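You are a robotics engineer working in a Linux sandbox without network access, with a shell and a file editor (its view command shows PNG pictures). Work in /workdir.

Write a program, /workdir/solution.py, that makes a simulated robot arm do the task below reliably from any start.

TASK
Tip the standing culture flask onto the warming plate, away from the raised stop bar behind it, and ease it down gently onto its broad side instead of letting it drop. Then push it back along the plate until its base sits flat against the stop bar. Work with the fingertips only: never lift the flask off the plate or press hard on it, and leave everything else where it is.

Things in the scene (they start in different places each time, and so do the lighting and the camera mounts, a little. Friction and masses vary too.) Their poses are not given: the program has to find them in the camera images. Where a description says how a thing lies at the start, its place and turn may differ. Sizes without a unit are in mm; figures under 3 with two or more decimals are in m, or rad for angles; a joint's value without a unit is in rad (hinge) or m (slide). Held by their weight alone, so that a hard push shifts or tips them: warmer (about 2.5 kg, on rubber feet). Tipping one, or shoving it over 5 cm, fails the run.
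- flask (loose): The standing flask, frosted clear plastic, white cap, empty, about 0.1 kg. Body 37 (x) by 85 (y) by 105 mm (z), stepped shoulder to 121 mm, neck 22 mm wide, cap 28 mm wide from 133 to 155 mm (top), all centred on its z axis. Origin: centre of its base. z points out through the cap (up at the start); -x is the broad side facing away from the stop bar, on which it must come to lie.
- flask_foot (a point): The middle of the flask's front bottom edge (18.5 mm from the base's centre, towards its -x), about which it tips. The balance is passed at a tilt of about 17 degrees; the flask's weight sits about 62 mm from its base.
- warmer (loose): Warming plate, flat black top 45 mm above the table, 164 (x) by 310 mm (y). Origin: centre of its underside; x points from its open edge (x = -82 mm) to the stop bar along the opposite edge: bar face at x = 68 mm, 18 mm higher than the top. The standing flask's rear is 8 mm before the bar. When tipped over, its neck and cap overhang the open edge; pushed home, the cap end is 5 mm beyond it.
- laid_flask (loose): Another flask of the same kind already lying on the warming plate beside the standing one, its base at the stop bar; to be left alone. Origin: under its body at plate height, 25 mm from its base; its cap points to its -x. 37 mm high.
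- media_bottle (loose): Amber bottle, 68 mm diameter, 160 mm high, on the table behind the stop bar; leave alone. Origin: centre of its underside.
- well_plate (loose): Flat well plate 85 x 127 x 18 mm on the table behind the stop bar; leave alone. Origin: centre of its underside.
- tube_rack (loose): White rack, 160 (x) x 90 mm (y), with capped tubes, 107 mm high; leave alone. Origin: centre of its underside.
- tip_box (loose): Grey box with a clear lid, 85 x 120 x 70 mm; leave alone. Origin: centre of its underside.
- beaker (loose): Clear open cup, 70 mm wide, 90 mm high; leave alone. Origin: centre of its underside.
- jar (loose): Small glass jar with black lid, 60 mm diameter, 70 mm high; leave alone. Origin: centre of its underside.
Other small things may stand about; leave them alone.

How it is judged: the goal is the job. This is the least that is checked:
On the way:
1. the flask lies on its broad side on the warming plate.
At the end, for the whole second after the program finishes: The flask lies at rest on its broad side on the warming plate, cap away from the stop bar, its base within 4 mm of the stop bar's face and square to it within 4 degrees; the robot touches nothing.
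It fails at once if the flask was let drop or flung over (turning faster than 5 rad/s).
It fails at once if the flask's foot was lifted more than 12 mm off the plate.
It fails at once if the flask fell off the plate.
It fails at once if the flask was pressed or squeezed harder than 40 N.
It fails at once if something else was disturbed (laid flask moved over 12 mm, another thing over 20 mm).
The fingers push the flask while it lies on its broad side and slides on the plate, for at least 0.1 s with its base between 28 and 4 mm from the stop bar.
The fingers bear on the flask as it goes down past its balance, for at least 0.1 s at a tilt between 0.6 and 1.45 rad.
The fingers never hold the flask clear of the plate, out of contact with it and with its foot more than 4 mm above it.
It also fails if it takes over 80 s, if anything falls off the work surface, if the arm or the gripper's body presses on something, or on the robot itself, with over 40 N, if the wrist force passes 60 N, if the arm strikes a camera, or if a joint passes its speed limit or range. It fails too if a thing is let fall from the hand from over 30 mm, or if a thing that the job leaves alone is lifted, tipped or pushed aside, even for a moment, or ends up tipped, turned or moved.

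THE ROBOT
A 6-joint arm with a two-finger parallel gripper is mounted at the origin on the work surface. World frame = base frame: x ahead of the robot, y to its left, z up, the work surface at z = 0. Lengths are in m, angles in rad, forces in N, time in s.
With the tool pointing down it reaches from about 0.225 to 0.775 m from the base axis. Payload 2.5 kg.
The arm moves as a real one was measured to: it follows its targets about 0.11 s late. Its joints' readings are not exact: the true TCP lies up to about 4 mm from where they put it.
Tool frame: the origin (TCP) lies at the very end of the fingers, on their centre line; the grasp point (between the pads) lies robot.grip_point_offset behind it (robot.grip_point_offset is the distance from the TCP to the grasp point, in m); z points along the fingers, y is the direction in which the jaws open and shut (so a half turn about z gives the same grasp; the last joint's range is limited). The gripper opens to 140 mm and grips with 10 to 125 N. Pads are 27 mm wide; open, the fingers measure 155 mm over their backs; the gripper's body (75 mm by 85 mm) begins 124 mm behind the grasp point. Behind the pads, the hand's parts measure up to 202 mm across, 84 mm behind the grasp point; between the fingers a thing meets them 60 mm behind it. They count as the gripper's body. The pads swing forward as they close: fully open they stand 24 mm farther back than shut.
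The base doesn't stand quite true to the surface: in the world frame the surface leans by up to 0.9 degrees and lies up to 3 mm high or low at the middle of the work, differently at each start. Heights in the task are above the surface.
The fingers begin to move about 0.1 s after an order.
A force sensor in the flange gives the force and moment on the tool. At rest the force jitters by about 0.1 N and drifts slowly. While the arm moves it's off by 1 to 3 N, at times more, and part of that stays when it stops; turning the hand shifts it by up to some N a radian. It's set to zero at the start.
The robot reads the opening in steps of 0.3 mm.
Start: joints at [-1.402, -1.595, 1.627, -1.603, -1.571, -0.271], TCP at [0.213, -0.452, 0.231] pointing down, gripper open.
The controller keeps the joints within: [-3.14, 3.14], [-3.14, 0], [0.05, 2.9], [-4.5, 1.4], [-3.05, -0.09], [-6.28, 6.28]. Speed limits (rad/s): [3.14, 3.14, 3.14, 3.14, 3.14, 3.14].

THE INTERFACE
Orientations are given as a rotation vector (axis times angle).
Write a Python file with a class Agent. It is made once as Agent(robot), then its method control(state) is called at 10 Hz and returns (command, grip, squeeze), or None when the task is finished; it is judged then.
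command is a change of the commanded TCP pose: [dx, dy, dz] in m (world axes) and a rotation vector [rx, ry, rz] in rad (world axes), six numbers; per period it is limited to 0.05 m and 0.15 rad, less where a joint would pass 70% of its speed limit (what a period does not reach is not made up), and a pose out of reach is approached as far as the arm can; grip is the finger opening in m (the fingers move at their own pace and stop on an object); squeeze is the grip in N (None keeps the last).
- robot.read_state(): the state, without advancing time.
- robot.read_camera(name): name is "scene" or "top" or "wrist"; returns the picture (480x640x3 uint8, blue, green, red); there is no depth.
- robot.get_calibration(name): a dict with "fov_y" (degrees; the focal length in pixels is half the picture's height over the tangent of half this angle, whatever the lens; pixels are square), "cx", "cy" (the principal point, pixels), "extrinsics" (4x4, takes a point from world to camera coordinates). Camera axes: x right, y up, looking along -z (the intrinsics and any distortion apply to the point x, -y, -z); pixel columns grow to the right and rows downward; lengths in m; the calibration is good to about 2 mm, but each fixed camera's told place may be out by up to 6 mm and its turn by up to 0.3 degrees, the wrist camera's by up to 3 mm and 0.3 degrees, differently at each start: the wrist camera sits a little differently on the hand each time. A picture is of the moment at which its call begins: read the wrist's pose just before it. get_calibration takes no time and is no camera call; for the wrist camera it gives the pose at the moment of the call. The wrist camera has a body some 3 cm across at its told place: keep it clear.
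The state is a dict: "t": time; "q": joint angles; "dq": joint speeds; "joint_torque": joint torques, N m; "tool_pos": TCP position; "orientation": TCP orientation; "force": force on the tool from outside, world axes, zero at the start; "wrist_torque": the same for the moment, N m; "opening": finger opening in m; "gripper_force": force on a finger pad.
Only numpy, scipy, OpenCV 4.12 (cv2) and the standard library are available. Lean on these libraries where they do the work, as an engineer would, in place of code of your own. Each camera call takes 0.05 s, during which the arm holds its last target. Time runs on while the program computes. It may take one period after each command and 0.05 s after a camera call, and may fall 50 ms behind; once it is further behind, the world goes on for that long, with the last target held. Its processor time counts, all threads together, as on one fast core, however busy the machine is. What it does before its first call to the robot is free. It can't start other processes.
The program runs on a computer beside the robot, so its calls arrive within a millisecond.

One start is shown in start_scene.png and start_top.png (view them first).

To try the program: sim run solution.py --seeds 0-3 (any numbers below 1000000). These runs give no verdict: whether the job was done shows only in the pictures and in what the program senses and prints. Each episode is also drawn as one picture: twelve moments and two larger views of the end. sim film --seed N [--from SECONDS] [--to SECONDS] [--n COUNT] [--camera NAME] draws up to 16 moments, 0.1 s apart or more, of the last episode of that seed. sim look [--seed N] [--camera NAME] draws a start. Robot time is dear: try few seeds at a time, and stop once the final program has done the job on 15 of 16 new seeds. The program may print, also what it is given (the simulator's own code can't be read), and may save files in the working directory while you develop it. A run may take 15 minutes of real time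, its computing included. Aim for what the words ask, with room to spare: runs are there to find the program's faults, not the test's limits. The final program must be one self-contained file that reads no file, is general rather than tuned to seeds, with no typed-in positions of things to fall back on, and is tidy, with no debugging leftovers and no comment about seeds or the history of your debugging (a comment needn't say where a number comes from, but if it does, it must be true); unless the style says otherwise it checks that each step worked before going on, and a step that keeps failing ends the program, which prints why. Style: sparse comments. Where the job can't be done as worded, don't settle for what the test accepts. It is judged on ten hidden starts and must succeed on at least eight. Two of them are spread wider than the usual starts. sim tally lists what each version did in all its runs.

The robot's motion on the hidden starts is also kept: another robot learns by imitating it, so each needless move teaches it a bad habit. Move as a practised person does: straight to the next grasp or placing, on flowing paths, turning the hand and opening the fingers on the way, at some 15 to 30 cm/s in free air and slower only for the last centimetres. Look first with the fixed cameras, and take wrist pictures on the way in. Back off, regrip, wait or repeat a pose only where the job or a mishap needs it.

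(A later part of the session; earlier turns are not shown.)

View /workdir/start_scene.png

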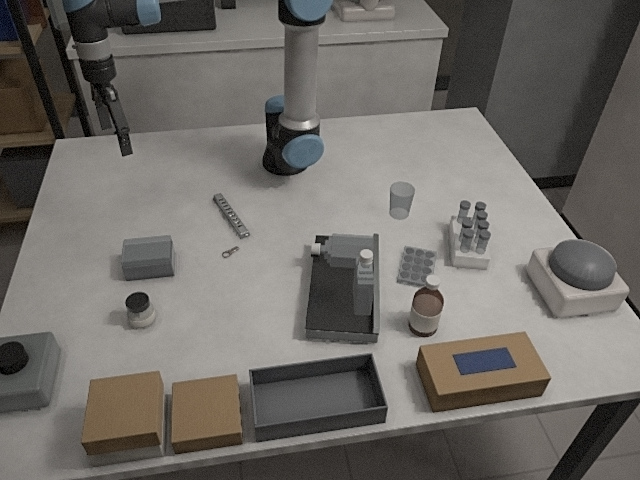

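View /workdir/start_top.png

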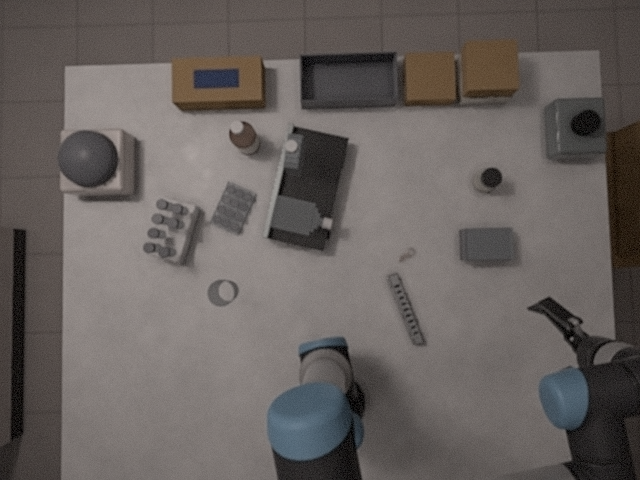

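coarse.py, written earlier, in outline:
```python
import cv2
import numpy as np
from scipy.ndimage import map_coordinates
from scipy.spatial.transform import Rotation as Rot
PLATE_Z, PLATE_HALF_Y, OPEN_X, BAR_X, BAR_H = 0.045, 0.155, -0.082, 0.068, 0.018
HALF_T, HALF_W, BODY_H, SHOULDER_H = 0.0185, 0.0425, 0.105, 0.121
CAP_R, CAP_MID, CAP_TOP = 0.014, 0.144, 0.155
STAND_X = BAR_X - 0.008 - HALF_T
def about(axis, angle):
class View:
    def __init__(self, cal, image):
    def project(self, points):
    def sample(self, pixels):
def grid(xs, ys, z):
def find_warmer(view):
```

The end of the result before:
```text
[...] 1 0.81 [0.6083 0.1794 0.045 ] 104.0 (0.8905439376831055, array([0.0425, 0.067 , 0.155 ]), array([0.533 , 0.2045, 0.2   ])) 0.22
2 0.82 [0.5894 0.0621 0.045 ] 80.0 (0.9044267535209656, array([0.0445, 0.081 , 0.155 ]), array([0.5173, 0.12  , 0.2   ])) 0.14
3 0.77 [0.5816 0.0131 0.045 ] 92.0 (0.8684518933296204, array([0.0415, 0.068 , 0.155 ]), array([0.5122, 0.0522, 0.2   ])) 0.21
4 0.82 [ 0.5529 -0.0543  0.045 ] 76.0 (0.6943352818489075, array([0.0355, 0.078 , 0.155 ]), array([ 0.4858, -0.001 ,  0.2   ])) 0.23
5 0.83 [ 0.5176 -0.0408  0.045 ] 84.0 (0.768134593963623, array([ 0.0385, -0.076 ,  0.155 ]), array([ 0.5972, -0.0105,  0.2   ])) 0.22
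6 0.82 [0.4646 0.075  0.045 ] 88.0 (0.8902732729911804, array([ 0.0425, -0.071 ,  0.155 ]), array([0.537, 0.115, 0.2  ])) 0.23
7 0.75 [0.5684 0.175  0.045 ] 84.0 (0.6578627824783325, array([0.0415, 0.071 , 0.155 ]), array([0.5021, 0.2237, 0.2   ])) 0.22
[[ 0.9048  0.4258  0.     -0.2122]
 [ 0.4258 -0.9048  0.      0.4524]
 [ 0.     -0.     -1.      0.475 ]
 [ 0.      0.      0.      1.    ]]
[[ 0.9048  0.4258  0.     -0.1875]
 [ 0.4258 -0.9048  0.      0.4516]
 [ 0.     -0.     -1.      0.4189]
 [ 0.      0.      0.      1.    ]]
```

```bash
cd /workdir; ls . data; sim run pre.py --seeds 4-5; python3 -c "
import pickle,cv2,numpy as np,glob
rows=[]
for f in sorted(glob.glob('data/pre_*')):
  top,log=pickle.load(open(f,'rb'))
  rows+=[np.hstack([log[i][2] for i in k]) for k in((7,9,11),(12,14,17))]
cv2.imwrite('m.png',np.vstack(rows))"
```

View /workdir/m.png

```text
.:
coarse.py
data
grab.py
m.png
m2.png
pics
pre.py
start_scene.png
start_top.png

data:
d0.pkl
d1.pkl
d2.pkl
d3.pkl
d4.pkl
d5.pkl
d6.pkl
d7.pkl
seed 4: ran (5.99 s, 0.14 s of it while the program computed)
  peaks (forces smoothed over 0.04 s; joint_speed as a share of its limit): {'wrist_N': 3.01, 'joint_speed': 0.37}
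  printed:
    [ 0.48584995 -0.00101072  0.2       ] [0.19, 0.44, 0.69, 0.94, 1.19, 1.44, 1.69, 1.94, 2.19, 2.44, 2.69, 2.94, 3.19, 3.44, 3.69, 3.94, 4.19, 4.44]
seed 5: ran (5.96 s, 0.11 s of it while the program computed)
  peaks (forces smoothed over 0.04 s; joint_speed as a share of its limit): {'wrist_N': 3.24, 'joint_speed': 0.35}
  printed:
    [ 0.59716214 -0.01048724  0.2       ] [0.16, 0.41, 0.66, 0.91, 1.16, 1.41, 1.66, 1.91, 2.16, 2.41, 2.66, 2.91, 3.16, 3.41, 3.66, 3.91, 4.16, 4.41]
seed 4 drawn, picture: /workdir/pics/film_10_4.png
seed 5 drawn, picture: /workdir/pics/film_10_5.png
2 run
```

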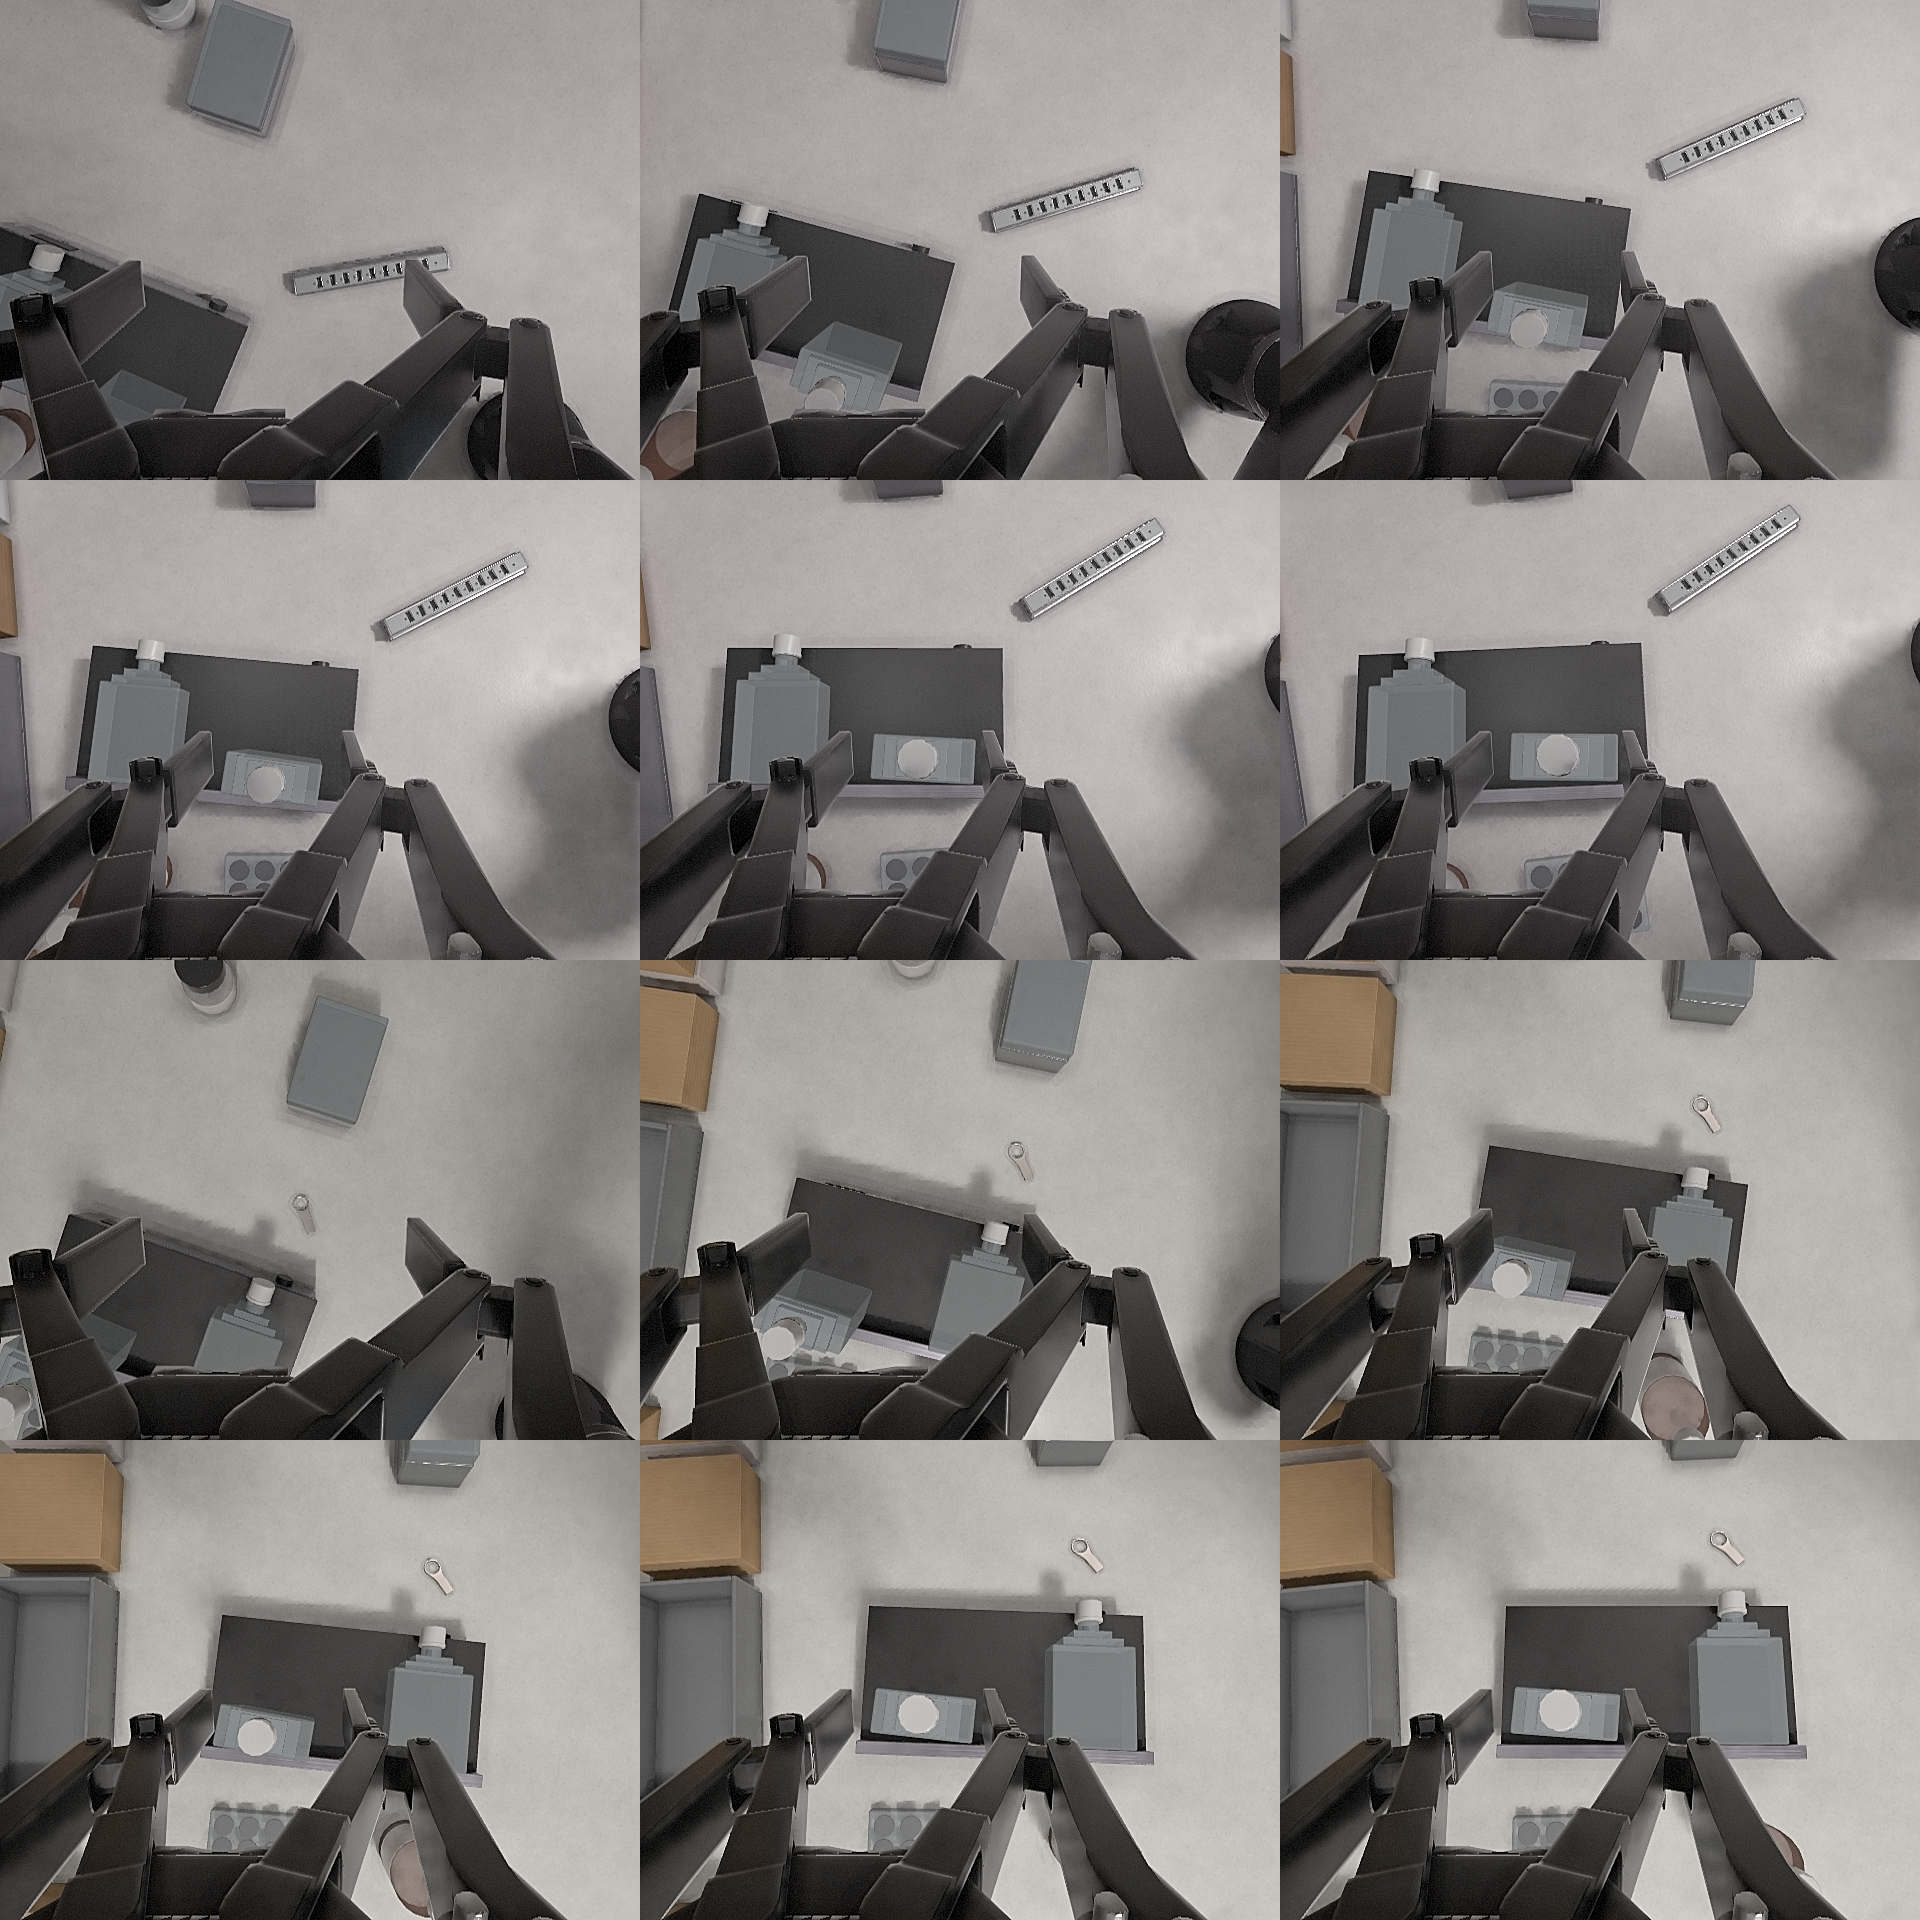

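```bash
cd /workdir; cat > z.py <<'E'
from coarse import *
import pickle,glob
def crop(im,x,y,w,h,k): return cv2.resize(im[y:y+h,x:x+w],None,fx=k,fy=k,interpolation=cv2.INTER_CUBIC)
rows=[]
L=[pickle.load(open(f,'rb'))[1] for f in sorted(glob.glob('data/pre_*'))]
rows.append(np.hstack([crop(L[0][12][2],195,240,160,100,6),crop(L[1][16][2],195,230,160,100,6)]))
for ii in((0,1),(2,3),(4,5)):
  r=[]
  for i in ii:
    d=pickle.load(open(f'data/d{i}.pkl','rb'));v=View(*d['wrist']);st=d['st'];R=Rot.from_rotvec(st['orientation'])
    for s,x in((-1,50),(1,380)):
      c=crop(v.image,x,250,120,120,4)
      P=np.array([[.0135,s*.07,-.024-.06],[.0135,s*.07,-.024],[-.0135,s*.07,-.024],[-.0135,s*.07,-.084],[.0135,s*.0775,-.024],[.0135,s*.0775,-.084]])
      for p in v.project(R.apply(P)+st['tool_pos']): cv2.circle(c,tuple(np.int32((p-[x,250]+.5)*4)),2,(0,0,255),-1)
      r.append(c)
  rows.append(np.hstack(r))
cv2.imwrite('m.png',np.vstack(rows))
E
python3 z.py
```

View /workdir/m.png

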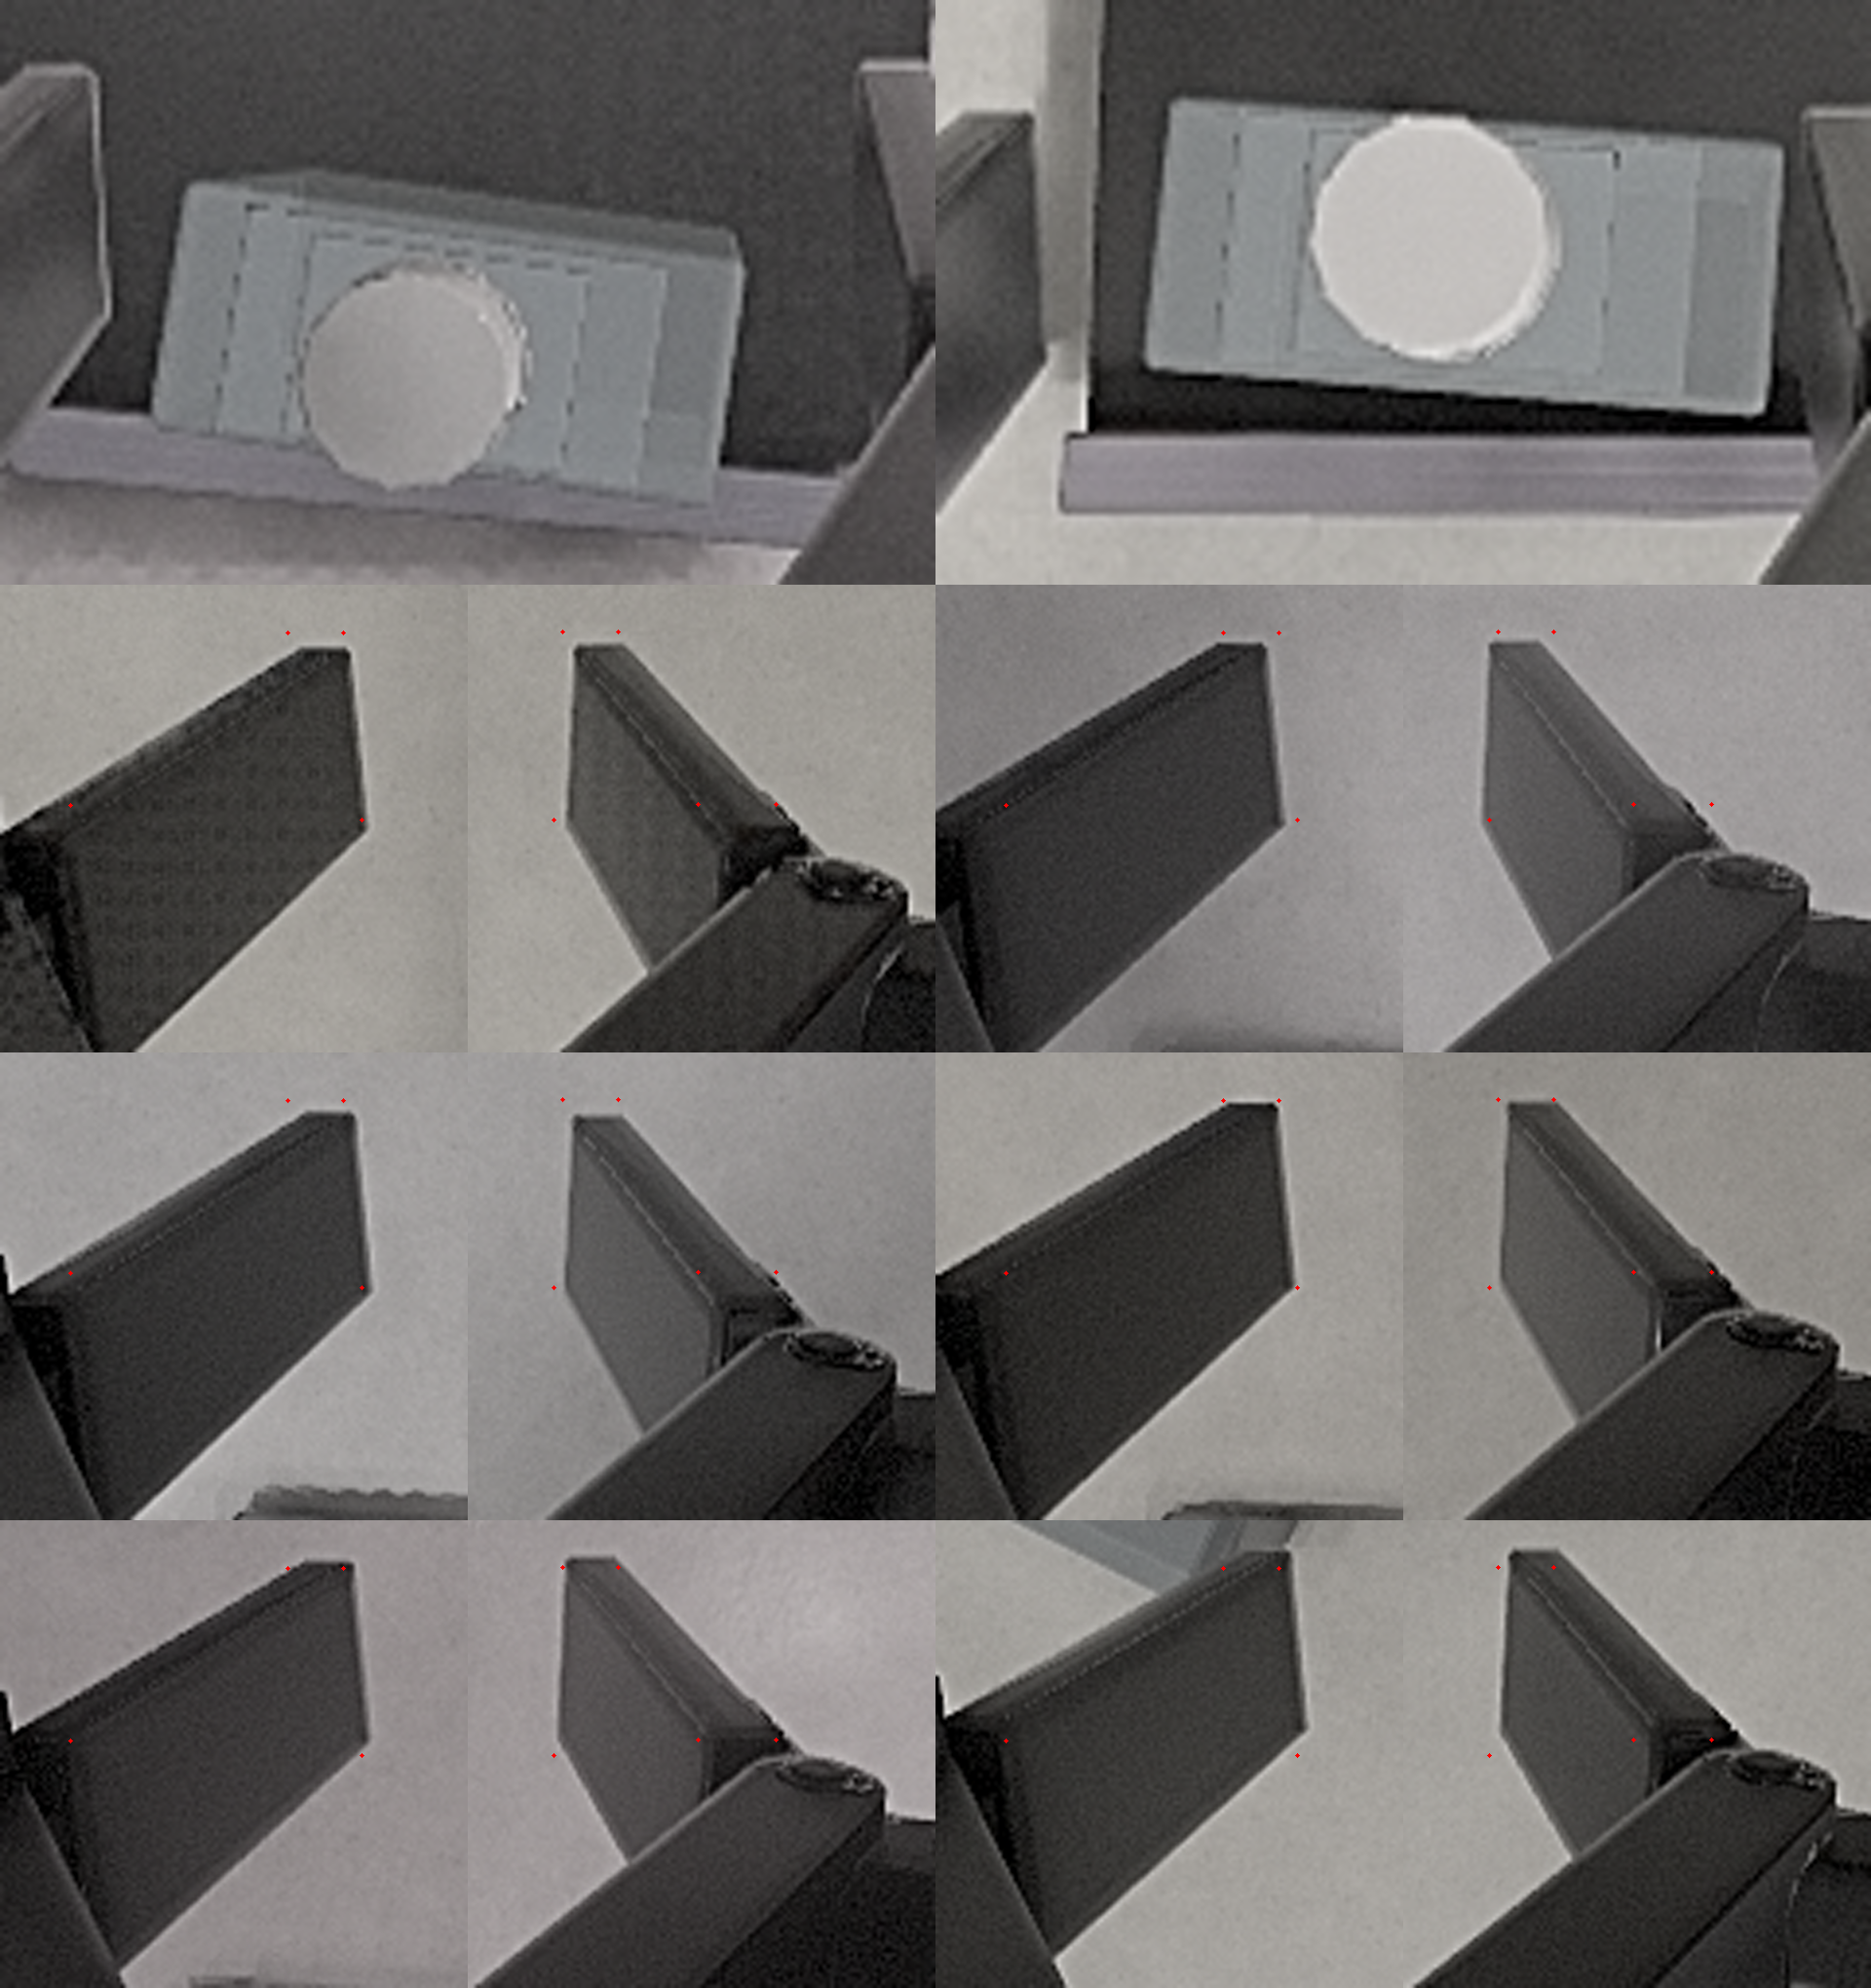

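```bash
cd /workdir; cat > vis.py <<'E'
"""Tip the standing flask onto the warming plate and push it home against the stop bar."""
import cv2
import numpy as np
from scipy.optimize import least_squares
from scipy.spatial.transform import Rotation as Rot

cv2.setNumThreads(1)

PLATE_Z, PLATE_HALF_Y, OPEN_X, BAR_X, BAR_H = 0.045, 0.155, -0.082, 0.068, 0.018
HALF_T, HALF_W, BODY_H, STEP_H = 0.0185, 0.0425, 0.105, 0.113
CAP_R, CAP_LOW, CAP_MID, CAP_TOP = 0.014, 0.133, 0.144, 0.155
STAND_X = BAR_X - 0.008 - HALF_T
PAD_HALF_W, PAD_THICK, PAD_SETBACK, FULL_OPEN = 0.0135, 0.0075, 0.024, 0.14


class Failure(Exception):
    pass


def pose(position=(0, 0, 0), yaw=0.0, pitch=0.0, roll=0.0):
    frame = np.eye(4)
    frame[:3, :3] = Rot.from_euler("ZYX", [yaw, pitch, roll]).as_matrix()
    frame[:3, 3] = position
    return frame


def apply(frame, points):
    return np.asarray(points) @ frame[:3, :3].T + frame[:3, 3]


def tool_pose(state):
    frame = pose(state["tool_pos"])
    frame[:3, :3] = Rot.from_rotvec(state["orientation"]).as_matrix()
    return frame


def grid(xs, ys, z=0.0):
    return np.stack(np.broadcast_arrays(xs[:, None], ys[None, :], z), -1)


class View:
    def __init__(self, calibration, image):
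        self.focal = image.shape[0] / 2 / np.tan(np.radians(calibration["fov_y"]) / 2)
        self.centre = np.array([calibration["cx"], calibration["cy"]])
        self.extrinsics = np.array(calibration["extrinsics"], float)
        grey = cv2.cvtColor(image, cv2.COLOR_BGR2GRAY).astype(np.float32)
        self.shade = np.log(cv2.GaussianBlur(grey, (0, 0), 0.8) + 60)
        self.clear = np.ones(grey.shape, np.uint8)

    def project(self, points):
        p = apply(self.extrinsics, points)
        return self.centre + self.focal * p[..., :2] * [1, -1] / -p[..., 2:]

    def sample(self, pixels):
        return cv2.remap(self.shade, np.float32(pixels), None, cv2.INTER_LINEAR,
                         borderMode=cv2.BORDER_REPLICATE)

    def sees(self, pixels):
        return cv2.remap(self.clear, np.float32(pixels[None]), None, cv2.INTER_NEAREST)[0] > 0

    def mask_hand(self, tool, opening):
        y = opening / 2 - 0.002
        finger = np.array([[0.017, y, 0], [-0.015, y, 0], [0.017, y + 0.013, 0], [-0.02, y, -0.08],
                           [0.022, y + 0.04, -0.07], [0.02, 0.08, -0.13], [-0.02, 0.08, -0.15],
                           [-0.02, 0.0, -0.15]])
        for side in (1, -1):
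            outline = self.project(apply(tool, finger * [1, side, 1]))
            cv2.fillConvexPoly(self.clear, cv2.convexHull(np.int32(outline)), 0)


# An edge model is an array of point pairs: a point on the edge and one just along it.
# Seen from the camera, the brighter side is on the left of that direction.
def segment(a, b, count):
    a, b = np.array(a, float), np.array(b, float)
    points = a + np.linspace(0.08, 0.92, count)[:, None] * (b - a)
    return np.stack([points, points + 0.01 * (b - a)], 1)


def chain(corners, counts):
    return np.concatenate([segment(a, b, n) for a, b, n in zip(corners, corners[1:], counts)])


def pad_edges():
    x, y, z = PAD_HALF_W, FULL_OPEN / 2, -PAD_SETBACK
    corners = np.array([[-x, y, z - 0.03], [-x, y, z], [x, y, z], [x, y + PAD_THICK, z],
                        [x, y + PAD_THICK, z - 0.04]])
    counts = [10, 20, 4, 10]
    return np.concatenate([chain(corners, counts), chain(corners[::-1] * [1, -1, 1], counts[::-1])])


def plate_edges():
    y = PLATE_HALF_Y
    rim = chain([[BAR_X, -y, 0], [OPEN_X, -y, 0], [OPEN_X, y, 0], [BAR_X, y, 0]], [24, 48, 24])
    return np.concatenate([rim, segment([BAR_X, y, BAR_H], [BAR_X, -y, BAR_H], 24)])


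def standing_edges(eye):
    t, w, h = HALF_T, HALF_W, BODY_H
    body = chain([[t, w, h], [-t, w, h], [-t, -w, h], [t, -w, h]], [10, 30, 10])
    angle = np.linspace(0, 2 * np.pi, 36, endpoint=False)[:, None] + [0, 0.01]
    x, y = CAP_R * np.cos(angle), CAP_R * np.sin(angle)
    facing = (x * (eye[0] - x) + y * (eye[1] - y))[:, :1] > 0
    cap = np.stack(np.broadcast_arrays(x, y, np.where(facing, CAP_LOW, CAP_TOP)), -1)
    return np.concatenate([body, cap])


def edge_pixels(view, edges):
    pixels = view.project(edges)
    along = pixels[:, 1] - pixels[:, 0]
    normals = along[:, ::-1] * [1, -1] / np.linalg.norm(along, axis=1, keepdims=True)
    return pixels[:, 0], normals


def fit_edges(view, edges, place, guess, spread, reaches):
    """Fit place(params) to the picture; returns params and the share of visible edge that fits."""
    params = guess = np.array(guess, float)
    for reach in reaches:
        pixels, normals = edge_pixels(view, apply(place(params), edges))
        steps = np.arange(-reach - 1, reach + 1.01, 0.125)
        profile = view.sample(pixels[:, None] + steps[:, None] * normals[:, None])
        rise = profile[:, 16:] - profile[:, :-16]
        rise = cv2.GaussianBlur(rise, (17, 1), 4)
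        found = pixels + steps[8 + rise.argmax(1), None] * normals
        visible = view.sees(pixels)
        good = visible & view.sees(found) & (rise.max(1) > 0.025)
        if good.sum() < 12:
            return guess, 0.0

        def misses(p):
            model = view.project(apply(place(p), edges[good, 0]))
            return np.sum((model - found[good]) * normals[good], 1)

        params = least_squares(lambda p: np.r_[misses(p), 0.5 * (p - guess) / spread], params,
                               x_scale=spread, loss="cauchy", f_scale=reach / 5, max_nfev=12).x
    return params, np.sum(abs(misses(params)) < 1) / visible.sum()


def plate_pose(params):
    return pose(params[:3], *params[3:])


def standing_pose(params):
    return pose([params[0], params[1], 0], params[2])


def find_plate(view):
    """Search an overhead picture for the dark plate with its two flasks."""
    cell = 0.004
    xs, ys = np.arange(-26, 27) * cell, np.arange(-44, 45) * cell
    x, y = np.meshgrid(xs, ys, indexing="ij")
    template = np.ones(x.shape, np.float32)
    template[(x > OPEN_X) & (x < BAR_X) & (abs(y) < PLATE_HALF_Y)] = 0
    template[(x > BAR_X - STEP_H) & (x < BAR_X) & (abs(y - PLATE_HALF_Y / 2) < HALF_W)] = 0.45
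    template[(abs(x - STAND_X) < HALF_T) & (abs(y + PLATE_HALF_Y / 2) < HALF_W)] = 0.55
    span = np.arange(-0.5, 0.5, cell)
    candidates = []
    for yaw in np.radians(np.arange(0, 360, 6)):
        ground = apply(pose([0.5, 0, PLATE_Z], yaw), grid(span, span))
        plan = view.sample(view.project(ground))
        for layout in (template, cv2.flip(template, 1)):
            _, score, _, (col, row) = cv2.minMaxLoc(
                cv2.matchTemplate(plan, layout, cv2.TM_CCOEFF_NORMED))
            candidates.append((score, *ground[row + len(xs) // 2, col + len(ys) // 2], yaw, 0, 0))
    score, *plate = max(candidates)
    plate, _ = fit_edges(view, plate_edges(), plate_pose, plate,
                         [0.01, 0.01, 1e-5, 0.1, 1e-5, 1e-5], (6, 3))
    return plate, score


def find_cap(view, plate, xs, ys):
    """The place on the plate, among xs and ys, with the clearest bright disc at cap height."""
    angle = np.linspace(0, 2 * np.pi, 20, endpoint=False)
    ring = np.stack([np.cos(angle), np.sin(angle), 0 * angle], -1)
    centres = grid(xs, ys, CAP_TOP).reshape(-1, 1, 3)
    inner, outer = (view.sample(view.project(apply(plate, centres + r * ring)))
                    for r in (CAP_R - 0.004, CAP_R + 0.004))
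    contrast = np.tanh((inner - outer) / 0.15).mean(1)
    return centres[contrast.argmax(), 0, :2], contrast.max()
E
cat > t.py <<'E'
from vis import *
import pickle,glob,time
np.set_printoptions(precision=2,suppress=True,linewidth=200)
def cal(c,im,st):
  v=View(c,im);T=tool_pose(st)
  return fit_edges(v,pad_edges(),lambda p:T@pose(p),[0,0,0],[.003]*3,(12,4,2))
O=[]
for i in range(8):
  d=pickle.load(open(f'data/d{i}.pkl','rb'));o,q=cal(*d['wrist'],d['st']);O.append(o)
  v=View(*d['top']);t=time.time();pl,s=find_plate(v);c,cs=find_cap(v,plate_pose(pl),STAND_X+np.arange(-.016,.0161,.002),np.arange(-.13,.13,.002))
  print(i,o*1e3,round(q,2),pl[:3]*1e3,np.degrees(pl[3:]),round(s,2),c*1e3,cs,time.time()-t)
print(np.mean(O,0)*1e3)
ims=[]
for f in sorted(glob.glob('data/pre_*')):
  top,log=pickle.load(open(f,'rb'));v=View(*top);pl0,s=find_plate(v);c0,cs=find_cap(v,plate_pose(pl0),STAND_X+np.arange(-.016,.0161,.002),np.arange(-.13,.13,.002))
  o,_=cal(log[0][1],log[0][2],log[0][0]);print(f,pl0[:3]*1e3,np.degrees(pl0[3]),c0*1e3)
  for k in range(9,18):
    st,c,im=log[k];t=time.time();v=View(c,im);T=tool_pose(st);v.extrinsics=v.extrinsics@pose(T[:3,:3]@o);v.mask_hand(T,st['opening'])
    pl,q=fit_edges(v,plate_edges(),plate_pose,pl0,[.01,.01,.005,.02,.003,.003],(16,6,2));P=plate_pose(pl)
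    n=np.arange(-.012,.0121,.0015);c,cs=find_cap(v,P,c0[0]+n,c0[1]+n)
    eye=np.linalg.inv(v.extrinsics@P@standing_pose([*c,0]))[:3,3];E=standing_edges(eye)
    fl,q2=fit_edges(v,E,lambda p:P@standing_pose(p),[*c,0],[.003,.003,.1],(6,3,2))
    print(k,pl[:3]*1e3,np.degrees(pl[3:]),round(q,2),'|',round(cs,2),fl[:2]*1e3,np.degrees(fl[2]).round(2),round(q2,2),apply(P@standing_pose(fl),[0,0,CAP_MID])*1e3,round(time.time()-t,3))
    if k in(11,15):
      im=im.copy();im[v.clear==0,1]+=30;im=cv2.resize(im[120:400,40:520],None,fx=2,fy=2)
      for p in v.project(np.r_[apply(P,plate_edges()),apply(P@standing_pose(fl),E)][:,0]):cv2.circle(im,tuple(np.int32((p-[40,120]+.5)*2)),1,(0,0,255),-1)
      ims.append(im)
cv2.imwrite('m.png',np.vstack([np.hstack(ims[:2]),np.hstack(ims[2:])]))
E
OMP_NUM_THREADS=1 python3 t.py
```

View /workdir/m.png

```text
0 [-2.18  1.38 -2.09] 0.74 [534.66   1.59  45.  ] [75.86 -0.    0.  ] 0.79 [41.5 86. ] 0.91786814 0.5236861705780029
1 [-1.75 -1.37 -1.77] 0.7 [606.68 179.67  45.  ] [102.79  -0.     0.  ] 0.8 [39.5 66. ] 0.9100687 0.5733497142791748
2 [-2.34  1.36 -0.73] 0.65 [587.28  63.31  45.  ] [78.11 -0.    0.  ] 0.82 [39.5 80. ] 0.9328849 0.48976969718933105
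3 [-0.47  0.7  -2.82] 0.7 [582.23  12.91  45.  ] [92.19  0.    0.  ] 0.74 [41.5 68. ] 0.94273484 0.3597886562347412
4 [0.13 0.69 0.87] 0.73 [551.93 -56.    45.  ] [77.74  0.    0.  ] 0.81 [39.5 76. ] 0.76663005 0.3604881763458252
5 [1.67 1.43 0.01] 0.73 [517.73 -40.39  45.  ] [83.6 -0.   0. ] 0.81 [ 39.5 -74. ] 0.92149353 0.41546177864074707
6 [-0.6   1.37 -3.96] 0.62 [461.53  77.92  45.  ] [86.36 -0.    0.  ] 0.81 [ 41.5 -72. ] 0.82863873 0.4219794273376465
7 [-0.91  0.08 -2.07] 0.69 [570.77 165.85  45.  ] [83.15 -0.   -0.  ] 0.75 [47.5 74. ] 0.7135304 0.35860681533813477
[-0.81  0.7  -1.57]
data/pre_485.pkl [551.98 -56.03  45.  ] 77.69546727272485 [39.5 76. ]
9 [553.09 -56.09  40.14] [78.27  0.03 -0.01] 0.84 | 0.66 [42.37 74.3 ] -3.23 0.82 [488.95   0.58 184.1 ] 0.036
10 [574.26 -62.29   2.82] [78.35  0.02  0.03] 0.65 | 0.53 [28.34 71.19] -3.24 0.5 [510.34 -20.12 146.85] 0.029
11 [552.95 -57.23  40.39] [78.45 -0.02  0.  ] 0.81 | 0.63 [42.49 74.82] -3.32 0.71 [488.15  -0.66 184.41] 0.025
12 [556.38 -55.73  51.28] [77.61  1.42  5.41] 0.83 | 0.47 [30.47 77.44] -2.13 0.46 [501.69  -8.71 201.15] 0.041
13 [554.33 -57.25  43.92] [78.12  0.1   1.84] 0.89 | 0.84 [41.09 80.33] -2.78 0.74 [488.81  -1.21 190.35] 0.047
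14 [553.99 -57.59  43.  ] [78.2   0.07  1.35] 0.91 | 0.86 [41.73 78.89] -2.88 0.68 [488.67  -1.12 188.76] 0.041
15 [553.93 -57.55  43.07] [78.24  0.05  1.26] 0.91 | 0.84 [41.76 78.63] -2.91 0.68 [488.6   -1.15 188.73] 0.035
16 [553.95 -57.55  43.18] [78.23  0.05  1.31] 0.91 | 0.86 [41.8  78.83] -2.93 0.75 [488.58  -1.09 188.9 ] 0.029
17 [553.96 -57.55  43.15] [78.23  0.05  1.28] 0.91 | 0.85 [41.78 78.74] -2.94 0.71 [488.6   -1.11 188.83] 0.027
data/pre_597.pkl [517.71 -40.45  45.  ] 83.68917306465207 [ 39.5 -76. ]
9 [515.19 -42.58  39.21] [83.78  0.   -0.01] 0.79 | 0.91 [ 40.18 -80.19] -4.24 1.0 [599.24 -11.33 183.22] 0.04
10 [515.45 -42.98  38.96] [83.74 -0.02 -0.02] 0.86 | 0.67 [ 40.32 -79.99] -4.56 0.91 [599.31 -11.67 183.  ] 0.044
11 [515.35 -42.99  39.14] [83.92 -0.01 -0.02] 0.84 | 0.79 [ 40.07 -79.95] -4.56 0.59 [599.05 -11.63 183.17] 0.035
12 [515.31 -43.    39.55] [83.99 -0.02 -0.03] 0.85 | 0.94 [ 40.26 -80.02] -4.63 0.79 [599.03 -11.39 183.6 ] 0.046
13 [515.48 -43.21  39.86] [83.96 -0.37  0.05] 0.92 | 0.94 [ 40.78 -79.4 ] -4.29 0.88 [598.75 -11.94 184.05] 0.034
14 [515.62 -43.36  39.98] [83.9  -0.66  0.18] 0.94 | 0.94 [ 41.55 -78.95] -4.22 0.87 [598.81 -12.13 184.19] 0.033
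15 [515.96 -43.47  39.69] [83.85 -0.56  0.58] 0.96 | 0.94 [ 41.46 -77.97] -4.2 0.93 [599.22 -12.15 183.3 ] 0.027
16 [515.81 -43.45  39.87] [83.87 -0.62  0.42] 0.95 | 0.95 [ 41.56 -78.34] -4.16 0.89 [599.03 -12.16 183.73] 0.035
17 [515.75 -43.33  39.92] [83.88 -0.49  0.38] 0.95 | 0.94 [ 41.19 -78.5 ] -4.23 0.89 [599.01 -12.08 183.74] 0.039
```

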